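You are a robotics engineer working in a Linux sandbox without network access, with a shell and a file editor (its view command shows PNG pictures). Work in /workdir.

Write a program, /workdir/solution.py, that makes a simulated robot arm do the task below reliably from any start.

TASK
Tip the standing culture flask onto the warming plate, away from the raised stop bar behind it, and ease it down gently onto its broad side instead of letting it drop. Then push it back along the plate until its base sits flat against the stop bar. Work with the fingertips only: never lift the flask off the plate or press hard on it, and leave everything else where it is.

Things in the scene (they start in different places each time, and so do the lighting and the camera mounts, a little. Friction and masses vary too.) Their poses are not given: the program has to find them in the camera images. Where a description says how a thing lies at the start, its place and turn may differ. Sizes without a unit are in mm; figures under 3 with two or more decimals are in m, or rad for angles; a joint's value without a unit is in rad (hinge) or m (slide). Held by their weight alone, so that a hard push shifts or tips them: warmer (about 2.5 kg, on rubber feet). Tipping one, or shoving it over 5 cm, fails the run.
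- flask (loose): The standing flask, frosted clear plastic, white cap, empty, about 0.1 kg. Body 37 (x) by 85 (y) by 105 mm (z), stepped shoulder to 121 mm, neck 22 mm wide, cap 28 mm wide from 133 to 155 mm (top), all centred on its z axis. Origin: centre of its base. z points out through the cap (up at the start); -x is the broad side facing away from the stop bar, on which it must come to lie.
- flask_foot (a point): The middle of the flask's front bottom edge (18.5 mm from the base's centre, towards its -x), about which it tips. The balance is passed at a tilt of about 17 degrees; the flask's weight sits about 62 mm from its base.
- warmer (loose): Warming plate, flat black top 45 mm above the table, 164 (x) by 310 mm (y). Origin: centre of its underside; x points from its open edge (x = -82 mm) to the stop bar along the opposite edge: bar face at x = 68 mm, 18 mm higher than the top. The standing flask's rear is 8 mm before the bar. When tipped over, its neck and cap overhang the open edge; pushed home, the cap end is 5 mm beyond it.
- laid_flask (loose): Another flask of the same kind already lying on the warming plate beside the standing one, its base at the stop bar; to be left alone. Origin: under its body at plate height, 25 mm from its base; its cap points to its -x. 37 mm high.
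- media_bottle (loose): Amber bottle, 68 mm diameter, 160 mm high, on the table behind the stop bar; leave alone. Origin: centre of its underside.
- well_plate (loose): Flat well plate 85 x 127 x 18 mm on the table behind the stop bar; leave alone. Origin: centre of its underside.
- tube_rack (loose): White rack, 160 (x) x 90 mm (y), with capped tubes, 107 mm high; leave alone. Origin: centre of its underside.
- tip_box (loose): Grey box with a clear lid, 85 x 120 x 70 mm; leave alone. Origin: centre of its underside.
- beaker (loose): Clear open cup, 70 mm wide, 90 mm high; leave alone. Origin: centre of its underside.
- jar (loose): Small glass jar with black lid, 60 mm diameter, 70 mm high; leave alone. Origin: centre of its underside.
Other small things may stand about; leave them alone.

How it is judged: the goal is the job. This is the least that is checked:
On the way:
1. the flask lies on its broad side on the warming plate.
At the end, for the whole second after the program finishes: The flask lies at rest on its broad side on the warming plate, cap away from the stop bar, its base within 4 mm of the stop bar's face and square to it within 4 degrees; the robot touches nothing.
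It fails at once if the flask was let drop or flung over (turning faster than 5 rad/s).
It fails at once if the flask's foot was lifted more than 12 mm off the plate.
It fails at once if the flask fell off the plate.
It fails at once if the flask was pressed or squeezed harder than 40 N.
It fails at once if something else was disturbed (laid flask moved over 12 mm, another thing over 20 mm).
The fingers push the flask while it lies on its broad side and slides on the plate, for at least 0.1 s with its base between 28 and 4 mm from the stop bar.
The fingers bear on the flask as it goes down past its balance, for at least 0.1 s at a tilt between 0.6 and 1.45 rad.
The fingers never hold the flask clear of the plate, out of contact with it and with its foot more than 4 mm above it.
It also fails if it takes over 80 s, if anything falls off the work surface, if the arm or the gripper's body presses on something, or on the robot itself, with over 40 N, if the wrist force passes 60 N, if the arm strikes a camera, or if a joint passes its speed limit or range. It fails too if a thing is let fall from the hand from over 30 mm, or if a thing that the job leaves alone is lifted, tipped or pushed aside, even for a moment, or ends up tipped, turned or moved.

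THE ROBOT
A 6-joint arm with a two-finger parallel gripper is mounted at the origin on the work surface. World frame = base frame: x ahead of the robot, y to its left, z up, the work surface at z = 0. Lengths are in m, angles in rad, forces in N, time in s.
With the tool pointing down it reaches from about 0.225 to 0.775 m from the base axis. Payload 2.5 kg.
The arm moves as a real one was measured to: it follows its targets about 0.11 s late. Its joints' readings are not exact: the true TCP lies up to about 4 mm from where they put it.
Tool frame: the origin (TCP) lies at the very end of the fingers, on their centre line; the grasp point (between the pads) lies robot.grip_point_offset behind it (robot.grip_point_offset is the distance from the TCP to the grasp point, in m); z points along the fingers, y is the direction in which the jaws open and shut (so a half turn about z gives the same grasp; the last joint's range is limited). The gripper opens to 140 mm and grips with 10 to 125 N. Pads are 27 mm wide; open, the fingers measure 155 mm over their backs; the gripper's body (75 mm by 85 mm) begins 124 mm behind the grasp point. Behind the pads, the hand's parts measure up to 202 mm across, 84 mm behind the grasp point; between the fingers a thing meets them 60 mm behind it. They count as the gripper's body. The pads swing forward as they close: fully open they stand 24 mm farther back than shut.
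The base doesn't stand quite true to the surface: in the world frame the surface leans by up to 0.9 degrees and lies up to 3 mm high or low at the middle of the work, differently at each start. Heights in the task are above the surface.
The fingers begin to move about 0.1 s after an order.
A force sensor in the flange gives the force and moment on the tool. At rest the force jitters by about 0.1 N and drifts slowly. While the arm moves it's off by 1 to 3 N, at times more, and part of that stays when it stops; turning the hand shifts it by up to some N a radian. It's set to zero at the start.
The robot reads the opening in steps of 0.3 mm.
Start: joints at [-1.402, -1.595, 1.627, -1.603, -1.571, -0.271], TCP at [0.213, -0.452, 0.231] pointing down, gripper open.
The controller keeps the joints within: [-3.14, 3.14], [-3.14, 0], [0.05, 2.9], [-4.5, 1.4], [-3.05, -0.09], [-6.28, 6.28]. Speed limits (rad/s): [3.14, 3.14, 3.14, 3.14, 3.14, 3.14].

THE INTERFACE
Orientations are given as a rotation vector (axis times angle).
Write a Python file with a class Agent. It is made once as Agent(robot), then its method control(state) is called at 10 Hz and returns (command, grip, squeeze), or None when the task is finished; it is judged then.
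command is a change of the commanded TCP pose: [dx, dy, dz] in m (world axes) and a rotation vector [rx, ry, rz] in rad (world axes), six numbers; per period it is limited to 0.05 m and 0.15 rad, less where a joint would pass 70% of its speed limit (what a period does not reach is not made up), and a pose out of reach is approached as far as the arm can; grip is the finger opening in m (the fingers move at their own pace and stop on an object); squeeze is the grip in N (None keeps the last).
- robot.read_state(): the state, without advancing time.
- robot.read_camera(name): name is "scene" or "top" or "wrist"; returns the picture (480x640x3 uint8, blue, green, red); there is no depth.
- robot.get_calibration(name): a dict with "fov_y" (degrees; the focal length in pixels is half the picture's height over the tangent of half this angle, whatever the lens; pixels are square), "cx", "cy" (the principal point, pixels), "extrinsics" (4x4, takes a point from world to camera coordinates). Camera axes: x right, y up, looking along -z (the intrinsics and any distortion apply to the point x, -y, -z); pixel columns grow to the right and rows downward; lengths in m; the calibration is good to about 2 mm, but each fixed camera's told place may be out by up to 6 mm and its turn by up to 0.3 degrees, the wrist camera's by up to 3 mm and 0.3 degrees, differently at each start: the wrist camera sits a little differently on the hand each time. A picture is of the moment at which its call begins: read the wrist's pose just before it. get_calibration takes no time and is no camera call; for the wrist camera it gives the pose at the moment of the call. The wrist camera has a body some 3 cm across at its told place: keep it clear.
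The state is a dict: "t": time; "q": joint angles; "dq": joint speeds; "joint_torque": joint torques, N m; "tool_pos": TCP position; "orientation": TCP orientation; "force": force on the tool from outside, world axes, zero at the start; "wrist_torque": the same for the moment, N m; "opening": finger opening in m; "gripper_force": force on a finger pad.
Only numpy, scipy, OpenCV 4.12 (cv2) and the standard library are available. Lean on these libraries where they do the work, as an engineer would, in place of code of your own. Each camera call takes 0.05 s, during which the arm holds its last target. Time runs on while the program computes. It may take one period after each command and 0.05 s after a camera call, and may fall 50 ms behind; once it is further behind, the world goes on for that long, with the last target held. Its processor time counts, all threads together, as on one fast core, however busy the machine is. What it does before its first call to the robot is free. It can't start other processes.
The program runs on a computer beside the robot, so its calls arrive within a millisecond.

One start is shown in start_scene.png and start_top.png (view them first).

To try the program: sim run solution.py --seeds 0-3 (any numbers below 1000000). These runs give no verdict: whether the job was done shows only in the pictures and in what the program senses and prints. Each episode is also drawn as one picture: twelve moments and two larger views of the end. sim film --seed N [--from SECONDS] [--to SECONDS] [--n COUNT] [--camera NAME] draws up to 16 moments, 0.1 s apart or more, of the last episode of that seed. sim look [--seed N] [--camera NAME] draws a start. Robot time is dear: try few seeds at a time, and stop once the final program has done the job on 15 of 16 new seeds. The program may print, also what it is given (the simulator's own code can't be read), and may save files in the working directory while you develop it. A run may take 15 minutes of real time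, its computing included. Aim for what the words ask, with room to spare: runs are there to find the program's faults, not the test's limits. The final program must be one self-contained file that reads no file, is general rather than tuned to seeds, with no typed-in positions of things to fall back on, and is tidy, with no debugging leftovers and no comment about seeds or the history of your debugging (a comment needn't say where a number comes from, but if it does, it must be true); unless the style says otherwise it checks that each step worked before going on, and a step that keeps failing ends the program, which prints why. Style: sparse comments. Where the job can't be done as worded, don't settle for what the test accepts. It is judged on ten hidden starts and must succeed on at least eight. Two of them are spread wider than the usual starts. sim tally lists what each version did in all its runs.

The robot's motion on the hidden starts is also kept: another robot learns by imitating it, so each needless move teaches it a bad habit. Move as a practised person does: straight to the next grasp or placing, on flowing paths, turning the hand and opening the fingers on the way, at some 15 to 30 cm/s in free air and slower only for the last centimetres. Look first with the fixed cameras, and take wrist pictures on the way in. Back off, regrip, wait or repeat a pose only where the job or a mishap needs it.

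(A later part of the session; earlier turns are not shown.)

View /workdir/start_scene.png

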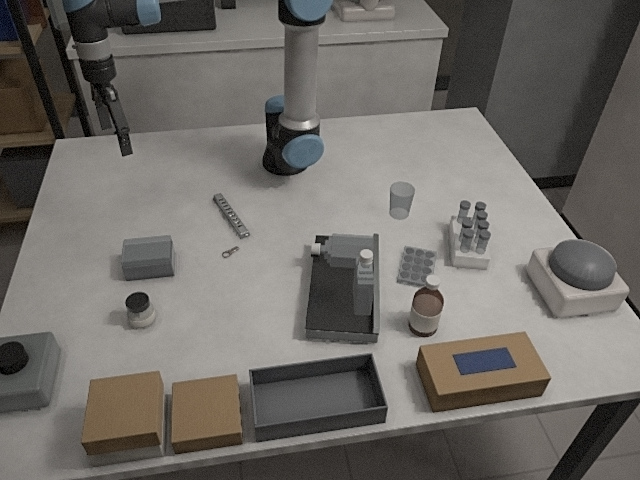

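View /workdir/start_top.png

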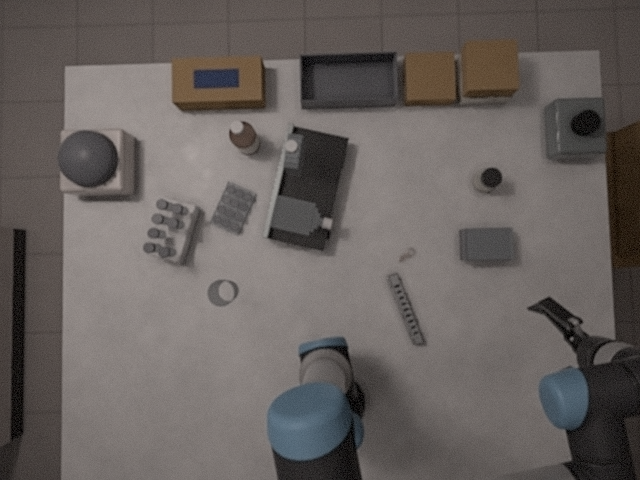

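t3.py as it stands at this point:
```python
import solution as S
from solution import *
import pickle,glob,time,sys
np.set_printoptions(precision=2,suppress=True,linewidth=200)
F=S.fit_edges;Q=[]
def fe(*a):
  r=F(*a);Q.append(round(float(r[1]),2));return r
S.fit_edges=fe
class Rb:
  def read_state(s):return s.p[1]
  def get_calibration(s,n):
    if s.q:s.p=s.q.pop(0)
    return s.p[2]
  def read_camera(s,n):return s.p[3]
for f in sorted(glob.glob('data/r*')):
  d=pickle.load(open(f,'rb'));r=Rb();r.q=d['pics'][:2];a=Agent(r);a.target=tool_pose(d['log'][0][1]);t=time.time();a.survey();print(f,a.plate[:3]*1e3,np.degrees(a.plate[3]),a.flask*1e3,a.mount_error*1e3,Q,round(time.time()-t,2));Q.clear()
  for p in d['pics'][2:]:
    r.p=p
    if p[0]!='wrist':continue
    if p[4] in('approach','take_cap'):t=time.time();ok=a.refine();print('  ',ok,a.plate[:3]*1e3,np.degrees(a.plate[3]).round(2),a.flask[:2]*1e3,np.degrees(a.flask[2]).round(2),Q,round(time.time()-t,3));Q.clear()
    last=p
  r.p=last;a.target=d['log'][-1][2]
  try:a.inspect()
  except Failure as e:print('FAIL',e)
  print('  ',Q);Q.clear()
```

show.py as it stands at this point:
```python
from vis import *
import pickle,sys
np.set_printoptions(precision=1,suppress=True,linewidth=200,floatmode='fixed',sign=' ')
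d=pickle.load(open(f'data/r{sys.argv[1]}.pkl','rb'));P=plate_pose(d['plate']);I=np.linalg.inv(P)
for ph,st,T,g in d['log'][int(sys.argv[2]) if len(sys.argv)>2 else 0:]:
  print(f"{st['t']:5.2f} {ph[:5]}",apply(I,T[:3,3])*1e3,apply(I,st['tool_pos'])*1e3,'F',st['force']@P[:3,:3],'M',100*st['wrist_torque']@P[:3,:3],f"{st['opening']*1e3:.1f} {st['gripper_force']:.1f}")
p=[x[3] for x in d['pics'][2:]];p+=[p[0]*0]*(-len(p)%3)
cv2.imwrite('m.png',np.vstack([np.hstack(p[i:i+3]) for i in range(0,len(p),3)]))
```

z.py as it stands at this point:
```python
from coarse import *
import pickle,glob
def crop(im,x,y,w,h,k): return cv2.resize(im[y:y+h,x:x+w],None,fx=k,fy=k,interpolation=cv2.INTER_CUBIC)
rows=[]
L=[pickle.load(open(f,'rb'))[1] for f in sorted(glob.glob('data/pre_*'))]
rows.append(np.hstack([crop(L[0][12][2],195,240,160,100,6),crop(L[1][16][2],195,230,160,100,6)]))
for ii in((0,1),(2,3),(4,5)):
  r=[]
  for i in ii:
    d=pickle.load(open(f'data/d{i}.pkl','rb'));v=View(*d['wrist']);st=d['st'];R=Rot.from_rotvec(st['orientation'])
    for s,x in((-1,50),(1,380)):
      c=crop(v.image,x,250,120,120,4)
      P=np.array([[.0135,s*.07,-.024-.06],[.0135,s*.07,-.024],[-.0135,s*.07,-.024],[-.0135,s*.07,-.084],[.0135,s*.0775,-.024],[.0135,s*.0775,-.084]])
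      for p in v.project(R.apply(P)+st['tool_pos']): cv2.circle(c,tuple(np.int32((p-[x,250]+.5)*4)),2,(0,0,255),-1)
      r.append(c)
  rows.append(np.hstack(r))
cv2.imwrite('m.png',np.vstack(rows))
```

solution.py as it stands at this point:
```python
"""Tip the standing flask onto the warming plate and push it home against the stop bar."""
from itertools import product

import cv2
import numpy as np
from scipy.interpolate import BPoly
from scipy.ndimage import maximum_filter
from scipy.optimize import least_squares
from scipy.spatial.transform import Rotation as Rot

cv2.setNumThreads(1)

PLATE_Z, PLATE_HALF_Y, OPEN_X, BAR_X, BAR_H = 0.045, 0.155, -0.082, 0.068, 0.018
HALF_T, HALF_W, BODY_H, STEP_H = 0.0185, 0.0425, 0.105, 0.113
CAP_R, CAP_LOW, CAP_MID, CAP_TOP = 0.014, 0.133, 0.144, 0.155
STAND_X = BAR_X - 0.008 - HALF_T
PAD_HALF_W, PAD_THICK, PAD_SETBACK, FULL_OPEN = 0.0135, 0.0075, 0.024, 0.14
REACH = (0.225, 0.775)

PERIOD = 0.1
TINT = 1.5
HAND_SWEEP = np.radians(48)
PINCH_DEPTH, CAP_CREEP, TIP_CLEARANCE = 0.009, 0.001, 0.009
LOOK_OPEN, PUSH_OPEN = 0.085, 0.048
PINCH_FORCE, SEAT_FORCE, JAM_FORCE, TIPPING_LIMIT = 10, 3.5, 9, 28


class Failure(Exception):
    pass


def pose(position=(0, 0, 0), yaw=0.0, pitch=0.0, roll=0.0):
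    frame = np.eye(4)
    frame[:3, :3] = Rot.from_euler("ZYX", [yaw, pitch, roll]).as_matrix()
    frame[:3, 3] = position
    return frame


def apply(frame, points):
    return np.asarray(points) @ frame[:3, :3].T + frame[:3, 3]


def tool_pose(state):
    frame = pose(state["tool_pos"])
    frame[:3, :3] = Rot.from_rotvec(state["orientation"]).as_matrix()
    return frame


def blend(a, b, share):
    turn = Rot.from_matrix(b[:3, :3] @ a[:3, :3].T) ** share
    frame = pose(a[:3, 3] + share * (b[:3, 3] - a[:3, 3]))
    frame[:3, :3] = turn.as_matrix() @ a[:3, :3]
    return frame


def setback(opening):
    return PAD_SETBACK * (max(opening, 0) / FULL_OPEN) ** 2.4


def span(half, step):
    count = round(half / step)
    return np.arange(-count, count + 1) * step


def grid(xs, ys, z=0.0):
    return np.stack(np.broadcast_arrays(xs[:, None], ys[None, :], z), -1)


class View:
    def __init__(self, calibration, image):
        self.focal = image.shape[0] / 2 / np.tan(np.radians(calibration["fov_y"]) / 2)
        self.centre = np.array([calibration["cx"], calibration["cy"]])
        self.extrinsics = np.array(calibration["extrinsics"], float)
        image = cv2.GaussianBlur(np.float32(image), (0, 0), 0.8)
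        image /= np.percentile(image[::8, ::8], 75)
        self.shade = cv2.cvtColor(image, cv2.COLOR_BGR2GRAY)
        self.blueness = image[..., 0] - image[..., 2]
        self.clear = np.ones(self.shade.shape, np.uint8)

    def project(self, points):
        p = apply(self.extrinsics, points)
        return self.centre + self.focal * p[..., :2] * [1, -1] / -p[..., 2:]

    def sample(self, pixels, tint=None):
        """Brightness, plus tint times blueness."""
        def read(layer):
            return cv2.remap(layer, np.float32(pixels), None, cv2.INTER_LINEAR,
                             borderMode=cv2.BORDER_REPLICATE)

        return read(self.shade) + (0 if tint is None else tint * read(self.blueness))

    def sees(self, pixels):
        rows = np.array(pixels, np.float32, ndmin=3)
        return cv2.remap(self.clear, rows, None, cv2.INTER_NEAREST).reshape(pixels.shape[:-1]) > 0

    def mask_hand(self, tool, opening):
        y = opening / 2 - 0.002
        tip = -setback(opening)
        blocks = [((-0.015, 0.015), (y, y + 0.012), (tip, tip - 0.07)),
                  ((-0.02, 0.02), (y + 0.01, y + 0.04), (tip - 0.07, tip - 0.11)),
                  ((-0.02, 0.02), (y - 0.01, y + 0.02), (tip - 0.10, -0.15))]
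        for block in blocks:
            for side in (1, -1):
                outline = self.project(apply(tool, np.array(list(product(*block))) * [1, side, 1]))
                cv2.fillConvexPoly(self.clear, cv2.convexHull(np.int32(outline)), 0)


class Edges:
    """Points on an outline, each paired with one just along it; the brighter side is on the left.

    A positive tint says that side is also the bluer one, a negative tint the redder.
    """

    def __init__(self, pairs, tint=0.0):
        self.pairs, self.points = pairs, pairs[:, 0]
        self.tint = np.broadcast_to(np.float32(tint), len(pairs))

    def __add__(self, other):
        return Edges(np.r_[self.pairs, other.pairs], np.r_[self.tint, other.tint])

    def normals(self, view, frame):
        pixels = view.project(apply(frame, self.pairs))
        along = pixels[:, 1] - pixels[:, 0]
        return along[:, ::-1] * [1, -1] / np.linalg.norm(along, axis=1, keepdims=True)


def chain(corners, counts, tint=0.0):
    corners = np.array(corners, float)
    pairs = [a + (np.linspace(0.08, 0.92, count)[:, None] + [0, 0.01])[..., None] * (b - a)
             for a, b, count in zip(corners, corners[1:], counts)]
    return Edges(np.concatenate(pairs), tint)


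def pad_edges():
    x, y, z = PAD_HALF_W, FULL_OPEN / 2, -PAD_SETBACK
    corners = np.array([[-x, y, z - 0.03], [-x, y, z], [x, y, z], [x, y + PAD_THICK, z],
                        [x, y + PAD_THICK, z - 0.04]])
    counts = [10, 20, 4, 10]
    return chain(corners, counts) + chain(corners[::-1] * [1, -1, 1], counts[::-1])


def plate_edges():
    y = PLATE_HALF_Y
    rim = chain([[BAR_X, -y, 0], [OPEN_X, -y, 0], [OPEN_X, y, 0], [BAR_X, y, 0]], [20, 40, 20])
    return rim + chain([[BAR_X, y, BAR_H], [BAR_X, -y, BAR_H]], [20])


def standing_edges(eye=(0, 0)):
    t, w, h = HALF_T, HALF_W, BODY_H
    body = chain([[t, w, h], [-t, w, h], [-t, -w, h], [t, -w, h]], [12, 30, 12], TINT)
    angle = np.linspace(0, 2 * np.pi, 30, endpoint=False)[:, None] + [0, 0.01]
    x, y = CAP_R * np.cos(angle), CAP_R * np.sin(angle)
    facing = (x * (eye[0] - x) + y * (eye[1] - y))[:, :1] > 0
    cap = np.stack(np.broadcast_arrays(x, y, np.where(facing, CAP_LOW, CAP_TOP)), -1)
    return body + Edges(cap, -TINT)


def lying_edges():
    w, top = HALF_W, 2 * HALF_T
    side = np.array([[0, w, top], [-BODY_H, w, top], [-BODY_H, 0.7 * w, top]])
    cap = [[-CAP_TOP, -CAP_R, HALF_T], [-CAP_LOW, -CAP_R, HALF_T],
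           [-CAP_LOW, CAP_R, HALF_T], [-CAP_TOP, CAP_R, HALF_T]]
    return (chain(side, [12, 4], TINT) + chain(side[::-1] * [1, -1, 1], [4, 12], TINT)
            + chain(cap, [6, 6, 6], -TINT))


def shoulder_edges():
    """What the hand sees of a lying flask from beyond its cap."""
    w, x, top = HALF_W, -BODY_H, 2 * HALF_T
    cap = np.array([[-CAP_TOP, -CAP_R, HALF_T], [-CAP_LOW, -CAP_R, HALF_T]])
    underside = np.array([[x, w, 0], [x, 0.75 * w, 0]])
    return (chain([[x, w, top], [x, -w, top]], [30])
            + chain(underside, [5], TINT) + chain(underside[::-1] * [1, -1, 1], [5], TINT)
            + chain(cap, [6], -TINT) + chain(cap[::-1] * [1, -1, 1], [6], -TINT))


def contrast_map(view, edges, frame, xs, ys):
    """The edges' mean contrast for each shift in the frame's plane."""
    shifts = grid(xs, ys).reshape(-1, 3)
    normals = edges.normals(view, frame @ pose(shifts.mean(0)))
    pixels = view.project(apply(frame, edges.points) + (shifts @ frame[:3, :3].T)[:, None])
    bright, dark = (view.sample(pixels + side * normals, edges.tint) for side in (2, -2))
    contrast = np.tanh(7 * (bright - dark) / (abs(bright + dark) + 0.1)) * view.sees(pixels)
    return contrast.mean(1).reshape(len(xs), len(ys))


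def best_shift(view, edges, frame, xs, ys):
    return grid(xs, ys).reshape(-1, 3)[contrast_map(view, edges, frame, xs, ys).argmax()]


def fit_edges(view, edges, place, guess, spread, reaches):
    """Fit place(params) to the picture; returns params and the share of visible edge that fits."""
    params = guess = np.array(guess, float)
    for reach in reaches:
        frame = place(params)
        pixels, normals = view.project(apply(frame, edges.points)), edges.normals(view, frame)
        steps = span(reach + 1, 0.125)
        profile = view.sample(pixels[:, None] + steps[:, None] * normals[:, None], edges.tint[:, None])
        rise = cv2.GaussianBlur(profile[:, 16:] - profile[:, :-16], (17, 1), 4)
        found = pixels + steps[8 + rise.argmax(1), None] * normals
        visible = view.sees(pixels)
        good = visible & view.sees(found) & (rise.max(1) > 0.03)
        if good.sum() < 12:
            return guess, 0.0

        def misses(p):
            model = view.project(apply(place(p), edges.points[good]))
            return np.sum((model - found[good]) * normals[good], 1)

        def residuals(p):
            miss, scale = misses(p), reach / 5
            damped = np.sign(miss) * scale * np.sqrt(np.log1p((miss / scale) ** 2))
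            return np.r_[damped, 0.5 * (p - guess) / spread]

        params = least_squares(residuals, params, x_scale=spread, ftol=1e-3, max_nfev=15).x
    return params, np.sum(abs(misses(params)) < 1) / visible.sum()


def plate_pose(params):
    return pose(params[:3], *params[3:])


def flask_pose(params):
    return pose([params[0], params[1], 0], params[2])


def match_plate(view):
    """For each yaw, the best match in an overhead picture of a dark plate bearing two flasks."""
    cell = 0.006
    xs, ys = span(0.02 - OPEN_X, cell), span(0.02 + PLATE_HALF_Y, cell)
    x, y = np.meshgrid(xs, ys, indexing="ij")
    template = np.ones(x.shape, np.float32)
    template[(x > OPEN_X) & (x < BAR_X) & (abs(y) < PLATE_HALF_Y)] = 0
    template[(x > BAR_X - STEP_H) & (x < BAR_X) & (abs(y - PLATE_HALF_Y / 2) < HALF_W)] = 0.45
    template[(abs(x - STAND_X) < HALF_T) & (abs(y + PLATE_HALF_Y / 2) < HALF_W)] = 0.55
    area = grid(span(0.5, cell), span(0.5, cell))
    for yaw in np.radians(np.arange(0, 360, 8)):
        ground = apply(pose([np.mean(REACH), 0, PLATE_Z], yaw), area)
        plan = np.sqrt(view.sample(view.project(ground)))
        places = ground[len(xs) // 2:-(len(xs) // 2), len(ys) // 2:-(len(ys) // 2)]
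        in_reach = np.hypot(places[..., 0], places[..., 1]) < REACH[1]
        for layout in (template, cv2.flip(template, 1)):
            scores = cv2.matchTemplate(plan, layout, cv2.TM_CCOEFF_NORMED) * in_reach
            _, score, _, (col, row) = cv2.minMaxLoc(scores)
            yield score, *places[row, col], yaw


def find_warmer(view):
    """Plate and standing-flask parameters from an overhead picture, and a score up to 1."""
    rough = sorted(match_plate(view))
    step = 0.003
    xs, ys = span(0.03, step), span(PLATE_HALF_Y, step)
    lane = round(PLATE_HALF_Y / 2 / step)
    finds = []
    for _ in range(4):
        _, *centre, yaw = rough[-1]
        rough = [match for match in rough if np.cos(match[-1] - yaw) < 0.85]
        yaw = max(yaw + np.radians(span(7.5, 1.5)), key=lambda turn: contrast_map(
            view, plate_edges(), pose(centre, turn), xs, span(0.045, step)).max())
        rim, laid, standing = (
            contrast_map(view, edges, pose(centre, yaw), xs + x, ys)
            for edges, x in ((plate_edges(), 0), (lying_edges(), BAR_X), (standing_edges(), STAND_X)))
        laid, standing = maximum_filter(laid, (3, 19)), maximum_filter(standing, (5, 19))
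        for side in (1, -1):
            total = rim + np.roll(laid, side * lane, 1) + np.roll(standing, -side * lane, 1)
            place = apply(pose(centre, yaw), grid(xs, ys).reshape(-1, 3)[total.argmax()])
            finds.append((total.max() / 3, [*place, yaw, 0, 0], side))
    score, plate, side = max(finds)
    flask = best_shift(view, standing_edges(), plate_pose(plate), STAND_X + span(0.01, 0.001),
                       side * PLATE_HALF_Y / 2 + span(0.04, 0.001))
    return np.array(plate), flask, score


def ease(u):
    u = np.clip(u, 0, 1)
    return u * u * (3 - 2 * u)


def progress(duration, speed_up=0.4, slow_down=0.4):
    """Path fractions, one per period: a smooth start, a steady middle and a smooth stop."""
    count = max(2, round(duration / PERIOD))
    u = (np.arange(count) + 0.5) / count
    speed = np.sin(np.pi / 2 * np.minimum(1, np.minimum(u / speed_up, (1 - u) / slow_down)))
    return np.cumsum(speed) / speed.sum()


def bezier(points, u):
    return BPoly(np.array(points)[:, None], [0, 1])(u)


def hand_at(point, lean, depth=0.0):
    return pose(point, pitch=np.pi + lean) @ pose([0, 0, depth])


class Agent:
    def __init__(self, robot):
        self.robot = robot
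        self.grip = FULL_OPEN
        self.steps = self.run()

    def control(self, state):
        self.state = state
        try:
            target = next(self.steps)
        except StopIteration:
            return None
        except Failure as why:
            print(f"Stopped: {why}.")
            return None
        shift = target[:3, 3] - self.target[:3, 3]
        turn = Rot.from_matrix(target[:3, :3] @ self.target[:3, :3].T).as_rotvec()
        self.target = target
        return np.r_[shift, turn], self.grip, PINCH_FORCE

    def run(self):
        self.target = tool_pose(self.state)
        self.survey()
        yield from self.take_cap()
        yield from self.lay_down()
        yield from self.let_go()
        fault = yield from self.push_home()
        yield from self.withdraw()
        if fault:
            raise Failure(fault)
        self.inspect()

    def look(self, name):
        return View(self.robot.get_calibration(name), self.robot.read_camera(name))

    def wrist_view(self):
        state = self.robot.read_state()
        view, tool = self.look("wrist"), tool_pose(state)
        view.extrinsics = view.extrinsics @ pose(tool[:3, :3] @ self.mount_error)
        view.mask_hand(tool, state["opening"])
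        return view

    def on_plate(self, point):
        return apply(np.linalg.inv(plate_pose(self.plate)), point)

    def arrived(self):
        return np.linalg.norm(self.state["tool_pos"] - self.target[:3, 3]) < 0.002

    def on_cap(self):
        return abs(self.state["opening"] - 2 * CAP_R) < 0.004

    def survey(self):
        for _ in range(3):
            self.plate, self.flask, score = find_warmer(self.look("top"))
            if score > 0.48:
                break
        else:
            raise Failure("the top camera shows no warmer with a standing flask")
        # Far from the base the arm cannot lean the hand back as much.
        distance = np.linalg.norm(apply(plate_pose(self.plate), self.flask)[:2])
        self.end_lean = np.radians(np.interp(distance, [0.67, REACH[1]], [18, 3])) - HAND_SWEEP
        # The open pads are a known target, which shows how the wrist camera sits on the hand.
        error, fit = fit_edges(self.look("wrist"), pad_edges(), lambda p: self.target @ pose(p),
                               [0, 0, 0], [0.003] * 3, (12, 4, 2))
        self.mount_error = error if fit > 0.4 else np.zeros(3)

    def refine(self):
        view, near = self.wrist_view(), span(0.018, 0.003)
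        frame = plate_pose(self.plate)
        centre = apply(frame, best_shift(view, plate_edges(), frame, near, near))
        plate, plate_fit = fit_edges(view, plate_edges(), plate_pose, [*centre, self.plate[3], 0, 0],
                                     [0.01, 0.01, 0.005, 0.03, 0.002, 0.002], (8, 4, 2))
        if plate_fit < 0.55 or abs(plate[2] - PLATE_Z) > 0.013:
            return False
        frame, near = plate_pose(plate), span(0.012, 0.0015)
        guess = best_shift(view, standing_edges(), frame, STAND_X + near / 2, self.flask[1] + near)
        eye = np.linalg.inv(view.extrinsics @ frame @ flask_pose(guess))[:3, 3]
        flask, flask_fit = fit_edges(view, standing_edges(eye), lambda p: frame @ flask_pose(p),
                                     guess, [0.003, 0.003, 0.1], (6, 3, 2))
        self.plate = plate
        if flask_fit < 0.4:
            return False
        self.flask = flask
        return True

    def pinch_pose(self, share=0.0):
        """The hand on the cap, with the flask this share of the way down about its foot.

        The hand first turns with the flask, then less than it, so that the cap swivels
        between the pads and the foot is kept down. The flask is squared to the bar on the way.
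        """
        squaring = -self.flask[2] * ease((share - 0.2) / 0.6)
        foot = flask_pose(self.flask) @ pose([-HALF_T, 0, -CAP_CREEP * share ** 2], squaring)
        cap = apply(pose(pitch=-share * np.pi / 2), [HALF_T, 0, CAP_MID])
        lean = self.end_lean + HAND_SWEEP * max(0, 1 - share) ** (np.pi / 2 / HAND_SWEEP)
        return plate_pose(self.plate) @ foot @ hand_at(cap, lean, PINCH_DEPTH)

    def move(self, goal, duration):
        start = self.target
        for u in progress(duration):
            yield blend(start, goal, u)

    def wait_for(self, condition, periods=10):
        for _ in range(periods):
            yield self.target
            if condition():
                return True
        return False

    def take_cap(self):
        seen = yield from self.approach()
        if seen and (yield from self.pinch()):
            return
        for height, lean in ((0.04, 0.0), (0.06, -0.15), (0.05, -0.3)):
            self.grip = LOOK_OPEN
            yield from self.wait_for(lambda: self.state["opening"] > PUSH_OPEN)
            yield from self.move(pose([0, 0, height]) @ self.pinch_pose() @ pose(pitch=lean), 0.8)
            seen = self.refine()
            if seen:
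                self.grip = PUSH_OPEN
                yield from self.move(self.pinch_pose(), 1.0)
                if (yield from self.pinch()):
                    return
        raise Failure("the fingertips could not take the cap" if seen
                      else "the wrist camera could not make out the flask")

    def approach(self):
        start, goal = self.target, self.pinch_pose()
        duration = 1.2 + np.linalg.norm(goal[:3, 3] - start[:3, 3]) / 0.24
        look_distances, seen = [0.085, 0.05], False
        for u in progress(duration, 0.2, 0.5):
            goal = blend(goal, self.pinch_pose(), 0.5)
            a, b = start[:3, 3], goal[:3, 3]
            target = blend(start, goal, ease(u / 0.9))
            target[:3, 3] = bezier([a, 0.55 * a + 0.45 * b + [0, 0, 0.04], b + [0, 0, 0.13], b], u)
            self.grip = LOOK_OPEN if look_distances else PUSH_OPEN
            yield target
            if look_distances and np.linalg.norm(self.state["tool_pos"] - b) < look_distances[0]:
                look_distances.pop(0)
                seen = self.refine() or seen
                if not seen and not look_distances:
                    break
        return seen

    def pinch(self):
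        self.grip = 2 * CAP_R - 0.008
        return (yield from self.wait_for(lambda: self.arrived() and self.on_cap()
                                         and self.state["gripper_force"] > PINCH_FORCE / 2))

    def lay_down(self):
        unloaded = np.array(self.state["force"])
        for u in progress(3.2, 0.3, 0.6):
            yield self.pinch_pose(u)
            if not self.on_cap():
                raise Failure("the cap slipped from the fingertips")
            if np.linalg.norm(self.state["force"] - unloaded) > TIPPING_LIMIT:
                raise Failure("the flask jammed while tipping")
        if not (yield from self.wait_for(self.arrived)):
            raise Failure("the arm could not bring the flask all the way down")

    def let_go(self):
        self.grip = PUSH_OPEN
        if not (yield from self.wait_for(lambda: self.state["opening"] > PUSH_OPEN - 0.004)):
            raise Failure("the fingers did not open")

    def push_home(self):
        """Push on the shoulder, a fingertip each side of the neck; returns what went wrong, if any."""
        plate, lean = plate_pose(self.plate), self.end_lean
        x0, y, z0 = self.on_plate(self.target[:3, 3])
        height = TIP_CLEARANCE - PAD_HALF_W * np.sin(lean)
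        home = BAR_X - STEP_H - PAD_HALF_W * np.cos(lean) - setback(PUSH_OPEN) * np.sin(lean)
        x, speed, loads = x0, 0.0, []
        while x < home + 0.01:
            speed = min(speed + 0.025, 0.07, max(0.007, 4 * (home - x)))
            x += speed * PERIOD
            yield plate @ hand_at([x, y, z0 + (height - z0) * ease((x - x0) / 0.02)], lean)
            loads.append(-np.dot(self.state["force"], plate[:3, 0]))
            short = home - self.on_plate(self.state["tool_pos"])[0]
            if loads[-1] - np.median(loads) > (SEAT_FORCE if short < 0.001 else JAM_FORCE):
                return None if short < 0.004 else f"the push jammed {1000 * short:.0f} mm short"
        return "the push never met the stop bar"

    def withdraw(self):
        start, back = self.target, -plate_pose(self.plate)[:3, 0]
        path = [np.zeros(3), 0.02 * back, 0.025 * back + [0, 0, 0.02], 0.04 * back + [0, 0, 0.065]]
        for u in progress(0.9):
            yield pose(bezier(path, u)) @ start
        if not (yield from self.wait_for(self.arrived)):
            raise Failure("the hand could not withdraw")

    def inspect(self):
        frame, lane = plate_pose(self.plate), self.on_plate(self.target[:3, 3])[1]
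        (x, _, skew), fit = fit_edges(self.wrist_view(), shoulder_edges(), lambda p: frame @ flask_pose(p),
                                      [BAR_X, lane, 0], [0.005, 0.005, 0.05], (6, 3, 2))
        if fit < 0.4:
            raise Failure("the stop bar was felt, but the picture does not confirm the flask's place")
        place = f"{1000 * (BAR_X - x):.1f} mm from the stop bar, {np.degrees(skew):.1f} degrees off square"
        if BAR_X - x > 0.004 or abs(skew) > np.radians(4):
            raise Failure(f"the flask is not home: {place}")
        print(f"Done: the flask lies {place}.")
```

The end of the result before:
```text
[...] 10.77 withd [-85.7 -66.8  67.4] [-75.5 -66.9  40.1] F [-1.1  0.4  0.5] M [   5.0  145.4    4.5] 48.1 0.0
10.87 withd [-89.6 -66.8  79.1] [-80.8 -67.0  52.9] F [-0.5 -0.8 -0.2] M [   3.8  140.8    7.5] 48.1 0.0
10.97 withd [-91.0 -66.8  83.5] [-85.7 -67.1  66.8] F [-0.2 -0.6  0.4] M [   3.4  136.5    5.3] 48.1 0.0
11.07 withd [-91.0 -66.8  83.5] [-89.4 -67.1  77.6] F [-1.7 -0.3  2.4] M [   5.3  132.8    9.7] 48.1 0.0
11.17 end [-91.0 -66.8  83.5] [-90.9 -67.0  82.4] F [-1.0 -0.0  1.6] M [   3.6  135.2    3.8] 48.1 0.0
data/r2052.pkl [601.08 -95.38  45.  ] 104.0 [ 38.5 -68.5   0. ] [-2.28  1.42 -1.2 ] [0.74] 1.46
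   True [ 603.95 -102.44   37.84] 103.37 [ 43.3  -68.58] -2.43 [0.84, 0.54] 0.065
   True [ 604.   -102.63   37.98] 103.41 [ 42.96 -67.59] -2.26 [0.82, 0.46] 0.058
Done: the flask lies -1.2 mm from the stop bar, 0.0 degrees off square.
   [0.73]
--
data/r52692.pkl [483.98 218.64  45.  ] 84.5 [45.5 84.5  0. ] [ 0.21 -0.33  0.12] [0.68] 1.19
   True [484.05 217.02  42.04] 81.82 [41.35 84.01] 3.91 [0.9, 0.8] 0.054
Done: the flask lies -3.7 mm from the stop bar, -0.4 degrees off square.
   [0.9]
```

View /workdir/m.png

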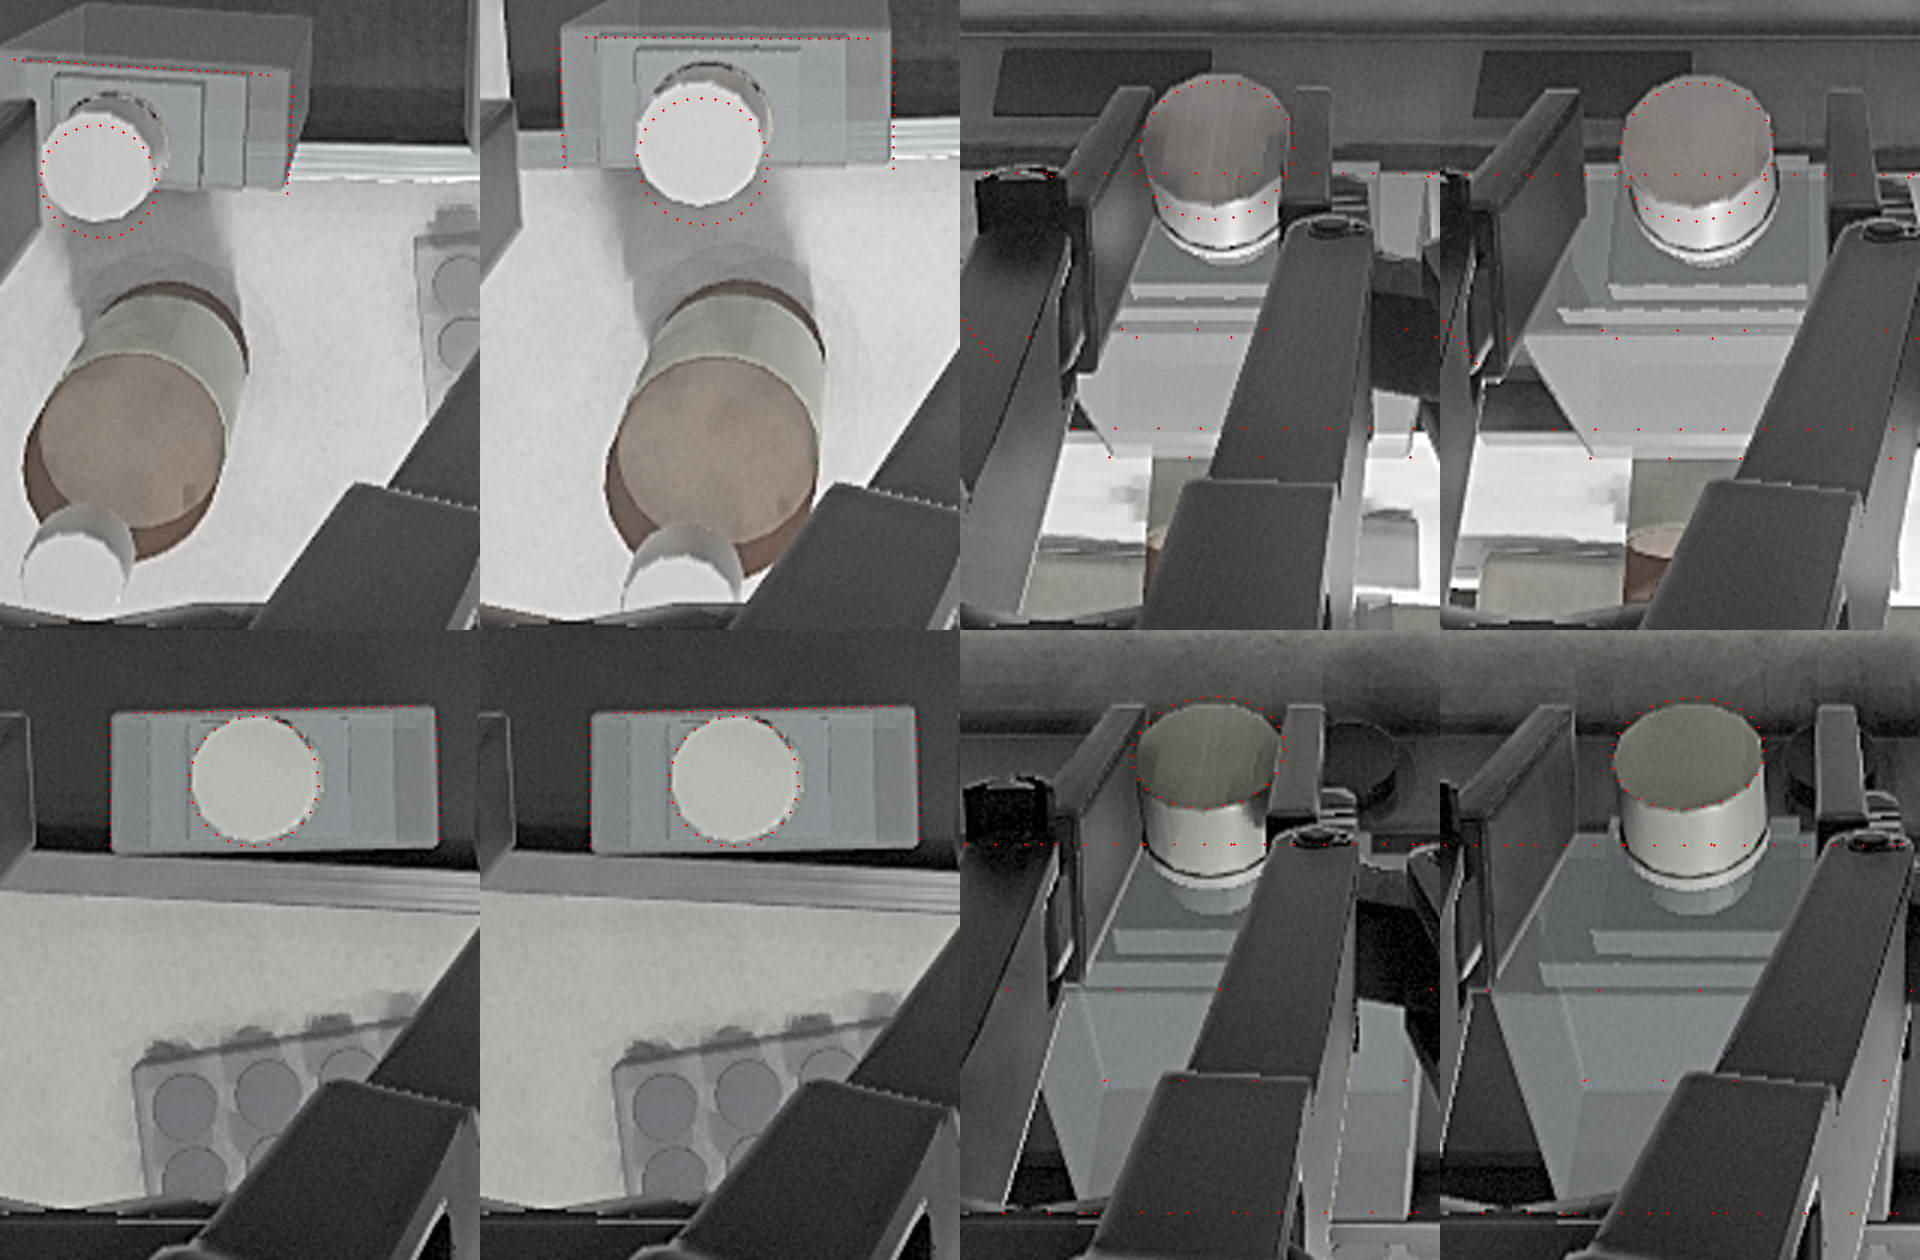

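```bash
cd /workdir; python3 - <<'E'
s=open('solution.py').read()
def rep(a,b):
    global s
    assert a in s,a
    s=s.replace(a,b)
rep("def standing_edges(eye=(0, 0)):","def standing_edges():")
rep('''    x, y = CAP_R * np.cos(angle), CAP_R * np.sin(angle)
    facing = (x * (eye[0] - x) + y * (eye[1] - y))[:, :1] > 0
    cap = np.stack(np.broadcast_arrays(x, y, np.where(facing, CAP_LOW, CAP_TOP)), -1)
''','''    cap = np.stack(np.broadcast_arrays(CAP_R * np.cos(angle), CAP_R * np.sin(angle), CAP_TOP), -1)
''')
rep("        eye = np.linalg.inv(view.extrinsics @ frame @ flask_pose(guess))[:3, 3]\n","")
rep("standing_edges(eye)","standing_edges()")
rep("guess, [0.003, 0.003, 0.1], (6, 3, 2))","guess, [0.003, 0.003, 0.1], (4, 3, 2))")
rep('''f"{1000 * (BAR_X - x):.1f} mm from the stop bar, {np.degrees(skew):.1f} degrees off square"''','''f"gap reads {1000 * (BAR_X - x):.1f} mm, skew {np.degrees(skew):.1f} degrees"''')
rep('the flask is not home: {place}','the flask is not home ({place})')
rep('Done: the flask lies {place}.','Done: the flask lies against the stop bar ({place}).')
open('solution.py','w').write(s)
E
cat >> t3.py <<'E'
for f in sorted(glob.glob('data/pre_*')):
  top,log=pickle.load(open(f,'rb'));r=Rb();r.q=[('top',log[0][0],*top),('wrist',*log[0])];a=Agent(r);a.target=tool_pose(log[0][0]);a.survey();Q.clear();p0,f0=a.plate,a.flask
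  for l in log[10:16]:
    r.p=('wrist',*l);a.plate,a.flask=p0+np.r_[np.random.uniform(-.01,.01,2),0,np.random.uniform(-.03,.03),0,0],f0;ok=a.refine();print('  ',ok,a.plate[:3]*1e3,np.degrees(a.plate[3]).round(2),a.flask[:2]*1e3,np.degrees(a.flask[2]).round(2),Q);Q.clear()
E
OMP_NUM_THREADS=1 python3 t3.py
```

```text
data/r17518.pkl [515.62  17.54  45.  ] 86.5 [39.5 83.5  0. ] [ 0.6  -1.95  0.28] [0.74] 1.34
   True [509.95  10.73  39.89] 86.52 [41.59 81.81] -2.87 [0.79, 0.87] 0.055
   True [509.91  10.45  39.79] 86.53 [41.54 81.99] -2.73 [0.83, 0.83] 0.049
Done: the flask lies against the stop bar (gap reads -3.8 mm, skew -0.3 degrees).
   [0.96]
data/r2052.pkl [601.08 -95.38  45.  ] 104.0 [ 38.5 -68.5   0. ] [-2.28  1.42 -1.2 ] [0.74] 1.45
   True [ 603.95 -102.44   37.84] 103.37 [ 39.82 -68.44] -2.61 [0.84, 0.79] 0.063
   True [ 604.   -102.63   37.98] 103.41 [ 39.77 -68.11] -2.51 [0.82, 0.68] 0.064
Done: the flask lies against the stop bar (gap reads -1.2 mm, skew 0.0 degrees).
   [0.73]
data/r24339.pkl [517.38 -39.62  45.  ] 84.5 [ 36.5 -75.5   0. ] [1.85 1.43 0.27] [0.73] 1.29
   True [515.17 -42.78  40.1 ] 83.98 [ 40.09 -79.57] -4.56 [0.85, 0.74] 0.043
   True [515.46 -42.74  40.57] 83.97 [ 40.21 -79.49] -4.24 [0.91, 0.89] 0.044
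Done: the flask lies against the stop bar (gap reads 0.2 mm, skew -0.5 degrees).
   [0.91]
data/r41767.pkl [604.01  90.94  45.  ] 105.5 [ 41.5 -81.5   0. ] [-1.01 -0.38  1.79] [0.74] 1.23
   True [604.06  93.16  38.56] 104.25 [ 43.43 -84.92] 1.39 [0.82, 0.63] 0.071
   True [604.38  92.96  38.76] 104.22 [ 42.62 -84.43] 0.02 [0.87, 0.68] 0.062
Done: the flask lies against the stop bar (gap reads -1.1 mm, skew -0.3 degrees).
   [0.8]
data/r45041.pkl [586.82  64.7   45.  ] 93.0 [ 44.5 -70.5   0. ] [ 2.72  1.79 -0.73] [0.68] 1.33
   True [589.29  61.61  42.04] 93.63 [ 42.13 -77.56] -1.56 [0.84, 0.71] 0.059
   True [589.31  61.68  41.9 ] 93.63 [ 42.48 -76.54] -0.9 [0.83, 0.71] 0.063
Done: the flask lies against the stop bar (gap reads -1.0 mm, skew -0.1 degrees).
   [0.93]
data/r52692.pkl [483.98 218.64  45.  ] 84.5 [45.5 84.5  0. ] [ 0.21 -0.33  0.12] [0.68] 1.5
   True [484.05 217.02  42.04] 81.82 [41.31 84.29] 3.9 [0.9, 0.85] 0.062
Done: the flask lies against the stop bar (gap reads -3.7 mm, skew -0.4 degrees).
   [0.9]
   True [552.91 -56.68  40.88] 78.29 [42.36 75.35] -3.29 [0.8, 0.75]
   True [552.81 -57.08  41.12] 78.42 [42.4  74.92] -3.34 [0.8, 0.81]
   True [552.92 -57.49  41.15] 78.51 [42.72 74.9 ] -3.42 [0.79, 0.92]
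   True [552.91 -57.66  41.35] 78.53 [42.66 74.85] -3.17 [0.81, 0.93]
   True [552.93 -57.86  41.47] 78.52 [42.78 74.91] -3.17 [0.81, 0.89]
   True [552.95 -57.84  41.58] 78.53 [42.7  74.92] -3.13 [0.8, 0.89]
   True [515.47 -42.8   39.73] 83.72 [ 40.31 -79.99] -4.54 [0.88, 0.79]
   True [515.37 -42.82  39.93] 83.9 [ 40.12 -79.65] -4.56 [0.84, 0.75]
   True [515.3  -42.85  40.14] 83.97 [ 40.31 -79.98] -4.89 [0.86, 0.84]
   True [515.52 -42.87  40.49] 83.97 [ 40.18 -79.58] -4.25 [0.91, 0.9]
   True [515.56 -42.87  40.63] 83.93 [ 40.34 -79.44] -4.21 [0.93, 0.89]
   True [515.54 -42.89  40.59] 83.94 [ 40.38 -79.29] -4.29 [0.97, 0.94]
```

```bash
cd /workdir; sim run solution.py --seeds 1000-1005 | grep -v drawn; cat > ends.py <<'E'
import cv2,glob,sys,numpy as np
A=[cv2.resize(cv2.imread(sorted(glob.glob(f'pics/film_*_{s}.png'))[-1])[675:],None,fx=.8,fy=.8,interpolation=cv2.INTER_AREA) for s in range(int(sys.argv[1]),int(sys.argv[2])+1)]
cv2.imwrite('m.png',np.vstack([np.hstack(A[i:i+2]) for i in range(0,len(A),2)]))
E
python3 ends.py 1000 1005; cp $(sim film --seed 1001 --from 3.8 --to 11.3 --n 16 --camera wrist | awk '{print $2}') m2.png
```

View /workdir/m.png

View /workdir/m2.png

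```text
seed 1000: ran (13.08 s, 0.63 s of it while the program computed)
  peaks (forces smoothed over 0.04 s; joint_speed as a share of its limit): {'wrist_N': 5.36, 'joint_speed': 0.4}
  printed:
    Done: the flask lies against the stop bar (gap reads -1.1 mm, skew 0.1 degrees).
seed 1001: ran (11.62 s, 0.57 s of it while the program computed)
  peaks (forces smoothed over 0.04 s; joint_speed as a share of its limit): {'wrist_N': 5.79, 'joint_speed': 0.29}
  printed:
    Stopped: the flask is not home (gap reads 6.4 mm, skew -0.6 degrees).
seed 1002: ran (12.22 s, 0.57 s of it while the program computed)
  peaks (forces smoothed over 0.04 s; joint_speed as a share of its limit): {'wrist_N': 7.5, 'joint_speed': 0.32}
  printed:
    Done: the flask lies against the stop bar (gap reads -1.2 mm, skew -0.2 degrees).
seed 1003: ran (11.98 s, 0.53 s of it while the program computed)
  peaks (forces smoothed over 0.04 s; joint_speed as a share of its limit): {'wrist_N': 5.56, 'joint_speed': 0.35}
  printed:
    Done: the flask lies against the stop bar (gap reads -2.9 mm, skew 0.0 degrees).
seed 1004: ran (12.16 s, 0.51 s of it while the program computed)
  peaks (forces smoothed over 0.04 s; joint_speed as a share of its limit): {'wrist_N': 6.06, 'joint_speed': 0.33}
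  printed:
    Done: the flask lies against the stop bar (gap reads -0.2 mm, skew -0.2 degrees).
seed 1005: ran (12.5 s, 0.55 s of it while the program computed)
  peaks (forces smoothed over 0.04 s; joint_speed as a share of its limit): {'wrist_N': 5.82, 'joint_speed': 0.33}
  printed:
    Done: the flask lies against the stop bar (gap reads -0.7 mm, skew -0.3 degrees).
6 run
```

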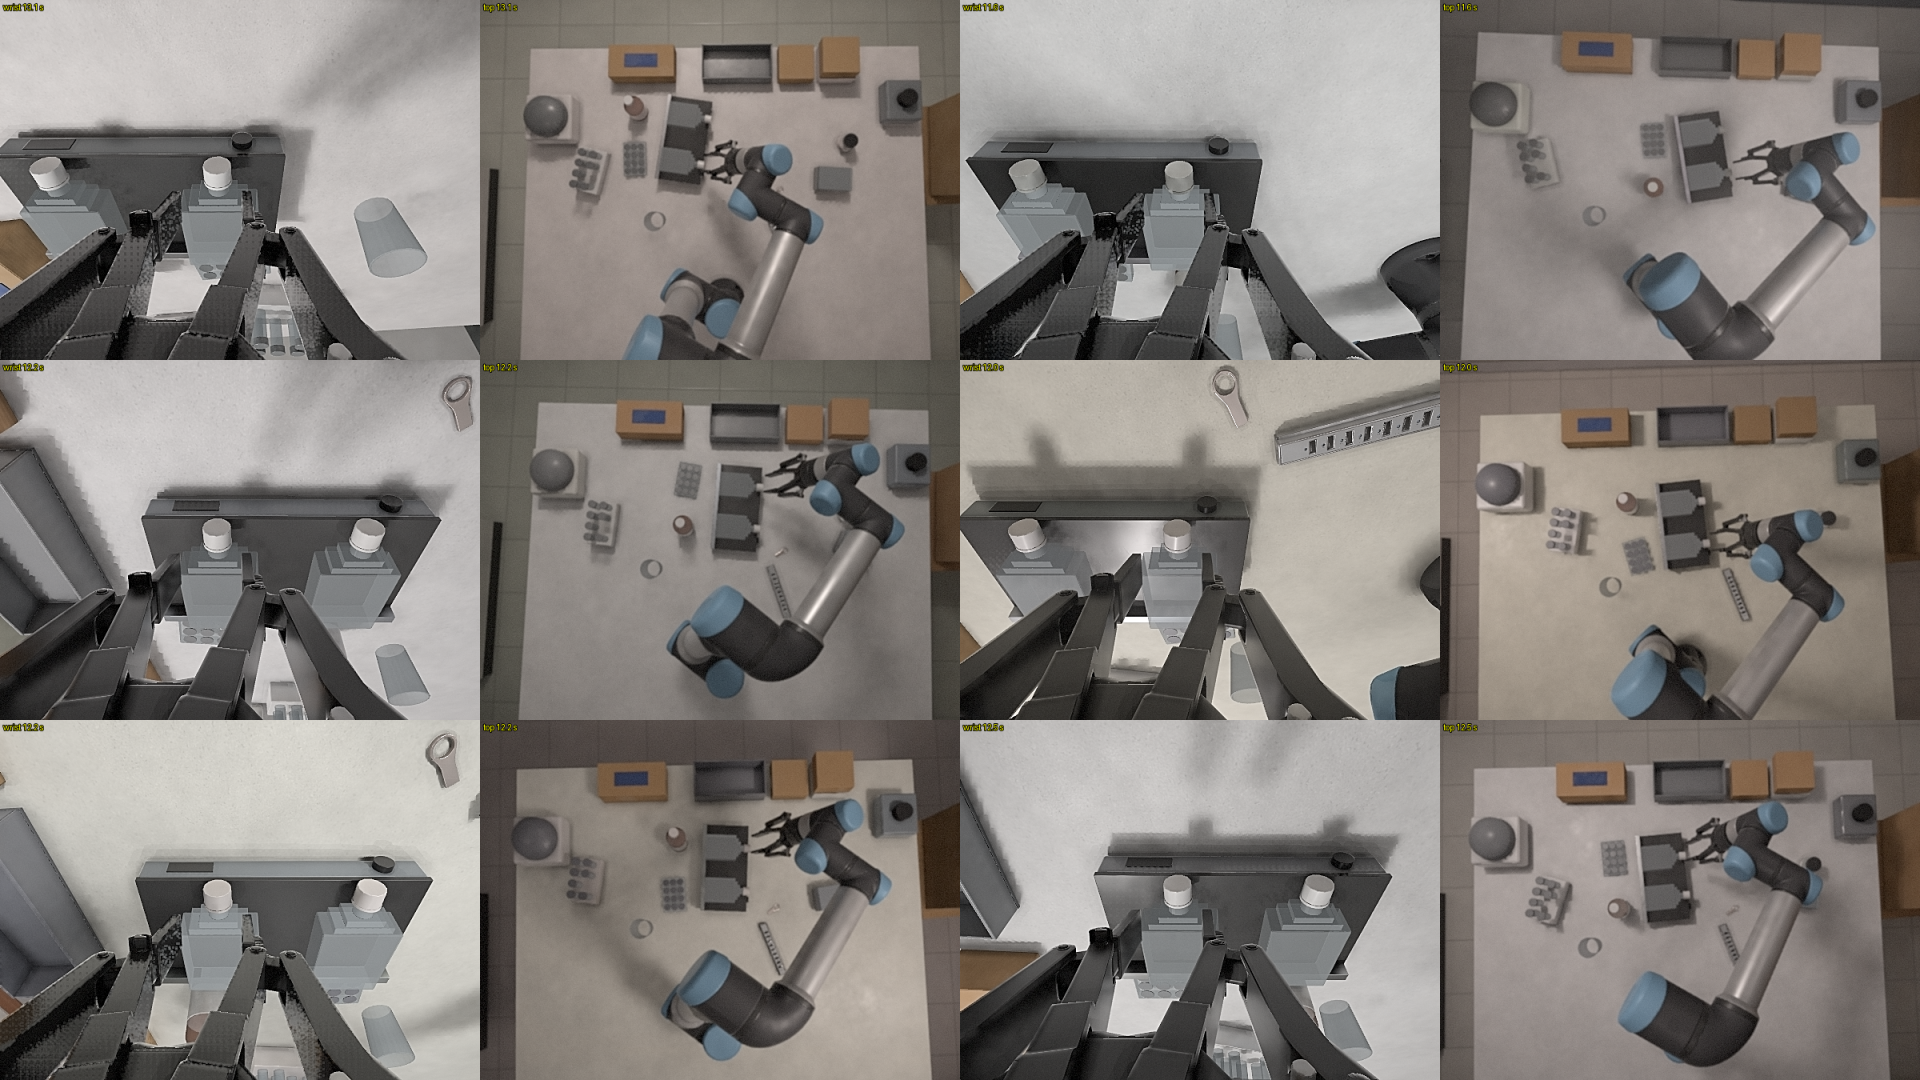

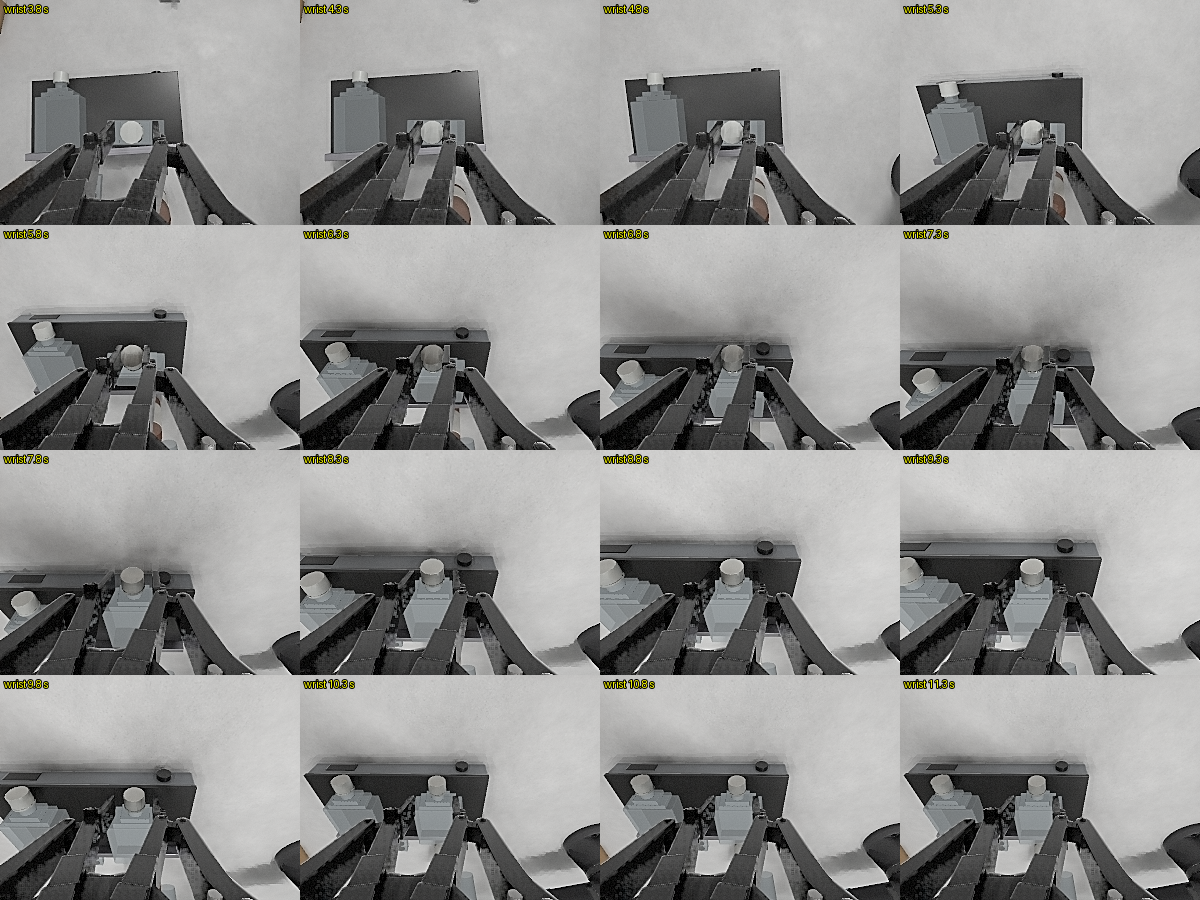

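```bash
cd /workdir; python3 - <<'E'
s=open('solution.py').read()
def rep(a,b):
    global s
    assert a in s,a
    s=s.replace(a,b)
a=s.index("def shoulder_edges");b=s.index("def contrast_map")
s=s[:a]+'''def shoulder_edges():
    """What the hand sees of a lying flask from beyond its cap."""
    laid = pose([0, 0, HALF_T], pitch=-np.pi / 2)
    rims = np.r_[cap_arc(CAP_TOP, 0.5 * np.pi, 1.5 * np.pi), cap_arc(CAP_LOW, -0.5 * np.pi, 0.5 * np.pi)]
    shoulder = apply(laid, [[HALF_T, HALF_W, BODY_H], [HALF_T, -HALF_W, BODY_H]])
    return Edges(apply(laid, rims), -TINT) + chain(shoulder, [30])


'''+s[b:]
rep('''    angle = np.linspace(0, 2 * np.pi, 30, endpoint=False)[:, None] + [0, 0.01]
    cap = np.stack(np.broadcast_arrays(CAP_R * np.cos(angle), CAP_R * np.sin(angle), CAP_TOP), -1)
    return body + Edges(cap, -TINT)''','''    return body + Edges(cap_arc(CAP_TOP, 0, 2 * np.pi), -TINT)''')
rep("def standing_edges():",'''def cap_arc(height, start, stop):
    angle = np.linspace(start, stop, 30, endpoint=False)[:, None] + [0, 0.01]
    return np.stack(np.broadcast_arrays(CAP_R * np.cos(angle), CAP_R * np.sin(angle), height), -1)


def standing_edges():''')
rep('''        (x, _, skew), fit = fit_edges(self.wrist_view(), shoulder_edges(), lambda p: frame @ flask_pose(p),
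                                      [BAR_X, lane, 0], [0.005, 0.005, 0.05], (6, 3, 2))''','''        view, edges, near = self.wrist_view(), shoulder_edges(), span(0.012, 0.001)
        guess = best_shift(view, edges, frame, BAR_X + near, lane + near)
        (x, _, skew), fit = fit_edges(view, edges, lambda p: frame @ flask_pose(p),
                                      guess, [0.005, 0.005, 0.05], (3, 2))''')
open('solution.py','w').write(s)
E
(cat solution.py; echo EXTRA=0; cat wrap.py) > dev.py; sim run dev.py --seeds 1001 | tee o1; python3 show.py $(awk '/key/{print $2}' o1) 80 | cut -c1-125 | head -12; python3 t3.py | grep -E -A1 "Done|FAIL" | grep -v '^--' | paste - -
```

```text
seed 1001: ran (11.79 s, 0.64 s of it while the program computed)
  peaks (forces smoothed over 0.04 s; joint_speed as a share of its limit): {'wrist_N': 8.48, 'joint_speed': 0.29}
  printed:
    Done: the flask lies against the stop bar (gap reads -4.1 mm, skew 1.7 degrees).
    key 88994
seed 1001 drawn, picture: /workdir/pics/film_23_1001.png
1 run
 8.84 push_ [-56.6  67.7  15.8] [-58.8  67.7  15.8] F [-2.5 -0.5  2.0] M [ -0.9 112.9   0.4] 48.1 0.6
 8.94 push_ [-55.9  67.7  15.7] [-57.6  67.7  15.8] F [-2.8 -1.2  2.5] M [ -1.3 111.5  -0.4] 48.1 0.6
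 9.04 push_ [-55.2  67.7  15.8] [-56.9  67.7  15.8] F [-3.2 -1.4  2.6] M [ -1.4 113.1   0.1] 48.1 0.6
 9.14 push_ [-54.5  67.7  15.8] [-56.2  67.7  15.8] F [-3.5 -1.3  2.8] M [ -1.9 113.3  -1.4] 48.1 0.7
 9.24 push_ [-53.8  67.7  15.8] [-55.5  67.6  15.8] F [-2.7 -1.2  2.7] M [ -0.9 112.7   0.2] 48.1 0.7
 9.34 push_ [-53.1  67.7  15.8] [-55.0  67.6  15.8] F [-4.9 -0.7  3.9] M [  13.1  182.3    8.6] 48.1 2.1
 9.44 withd [-55.1  67.7  15.8] [-54.8  67.7  15.9] F [-8.4 -0.2  4.0] M [  31.8  266.5   15.5] 48.1 3.7
 9.54 withd [-60.2  67.7  16.8] [-54.9  67.7  15.9] F [-6.9  0.0  3.4] M [  34.7  253.1   16.9] 48.1 3.2
 9.64 withd [-66.4  67.7  20.1] [-56.0  67.8  16.1] F [-0.7 -0.6  1.6] M [-1.3 90.8 -0.3] 48.1 0.0
 9.74 withd [-72.3  67.7  26.8] [-60.4  67.7  17.3] F [ 0.4 -0.3  0.3] M [  0.2  96.7   0.3] 48.1 0.0
 9.84 withd [-77.6  67.7  36.7] [-66.2  67.8  20.8] F [-0.5  0.4 -0.3] M [   1.2  100.3    0.5] 48.1 0.0
 9.94 withd [-82.8  67.8  50.0] [-72.1  67.8  27.4] F [-1.2 -0.9  1.4] M [ -1.7 100.9  -1.1] 48.1 0.0
Done: the flask lies against the stop bar (gap reads -3.3 mm, skew 0.8 degrees).	   [0.93]
Done: the flask lies against the stop bar (gap reads -0.6 mm, skew 0.7 degrees).	   [0.95]
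Done: the flask lies against the stop bar (gap reads 0.3 mm, skew -0.2 degrees).	   [0.9]
Done: the flask lies against the stop bar (gap reads -1.1 mm, skew -0.3 degrees).	   [0.94]
Done: the flask lies against the stop bar (gap reads -1.1 mm, skew -0.2 degrees).	   [0.88]
Done: the flask lies against the stop bar (gap reads -2.7 mm, skew 1.3 degrees).	   [0.89]
Done: the flask lies against the stop bar (gap reads -4.1 mm, skew 1.7 degrees).	   [0.76]
```

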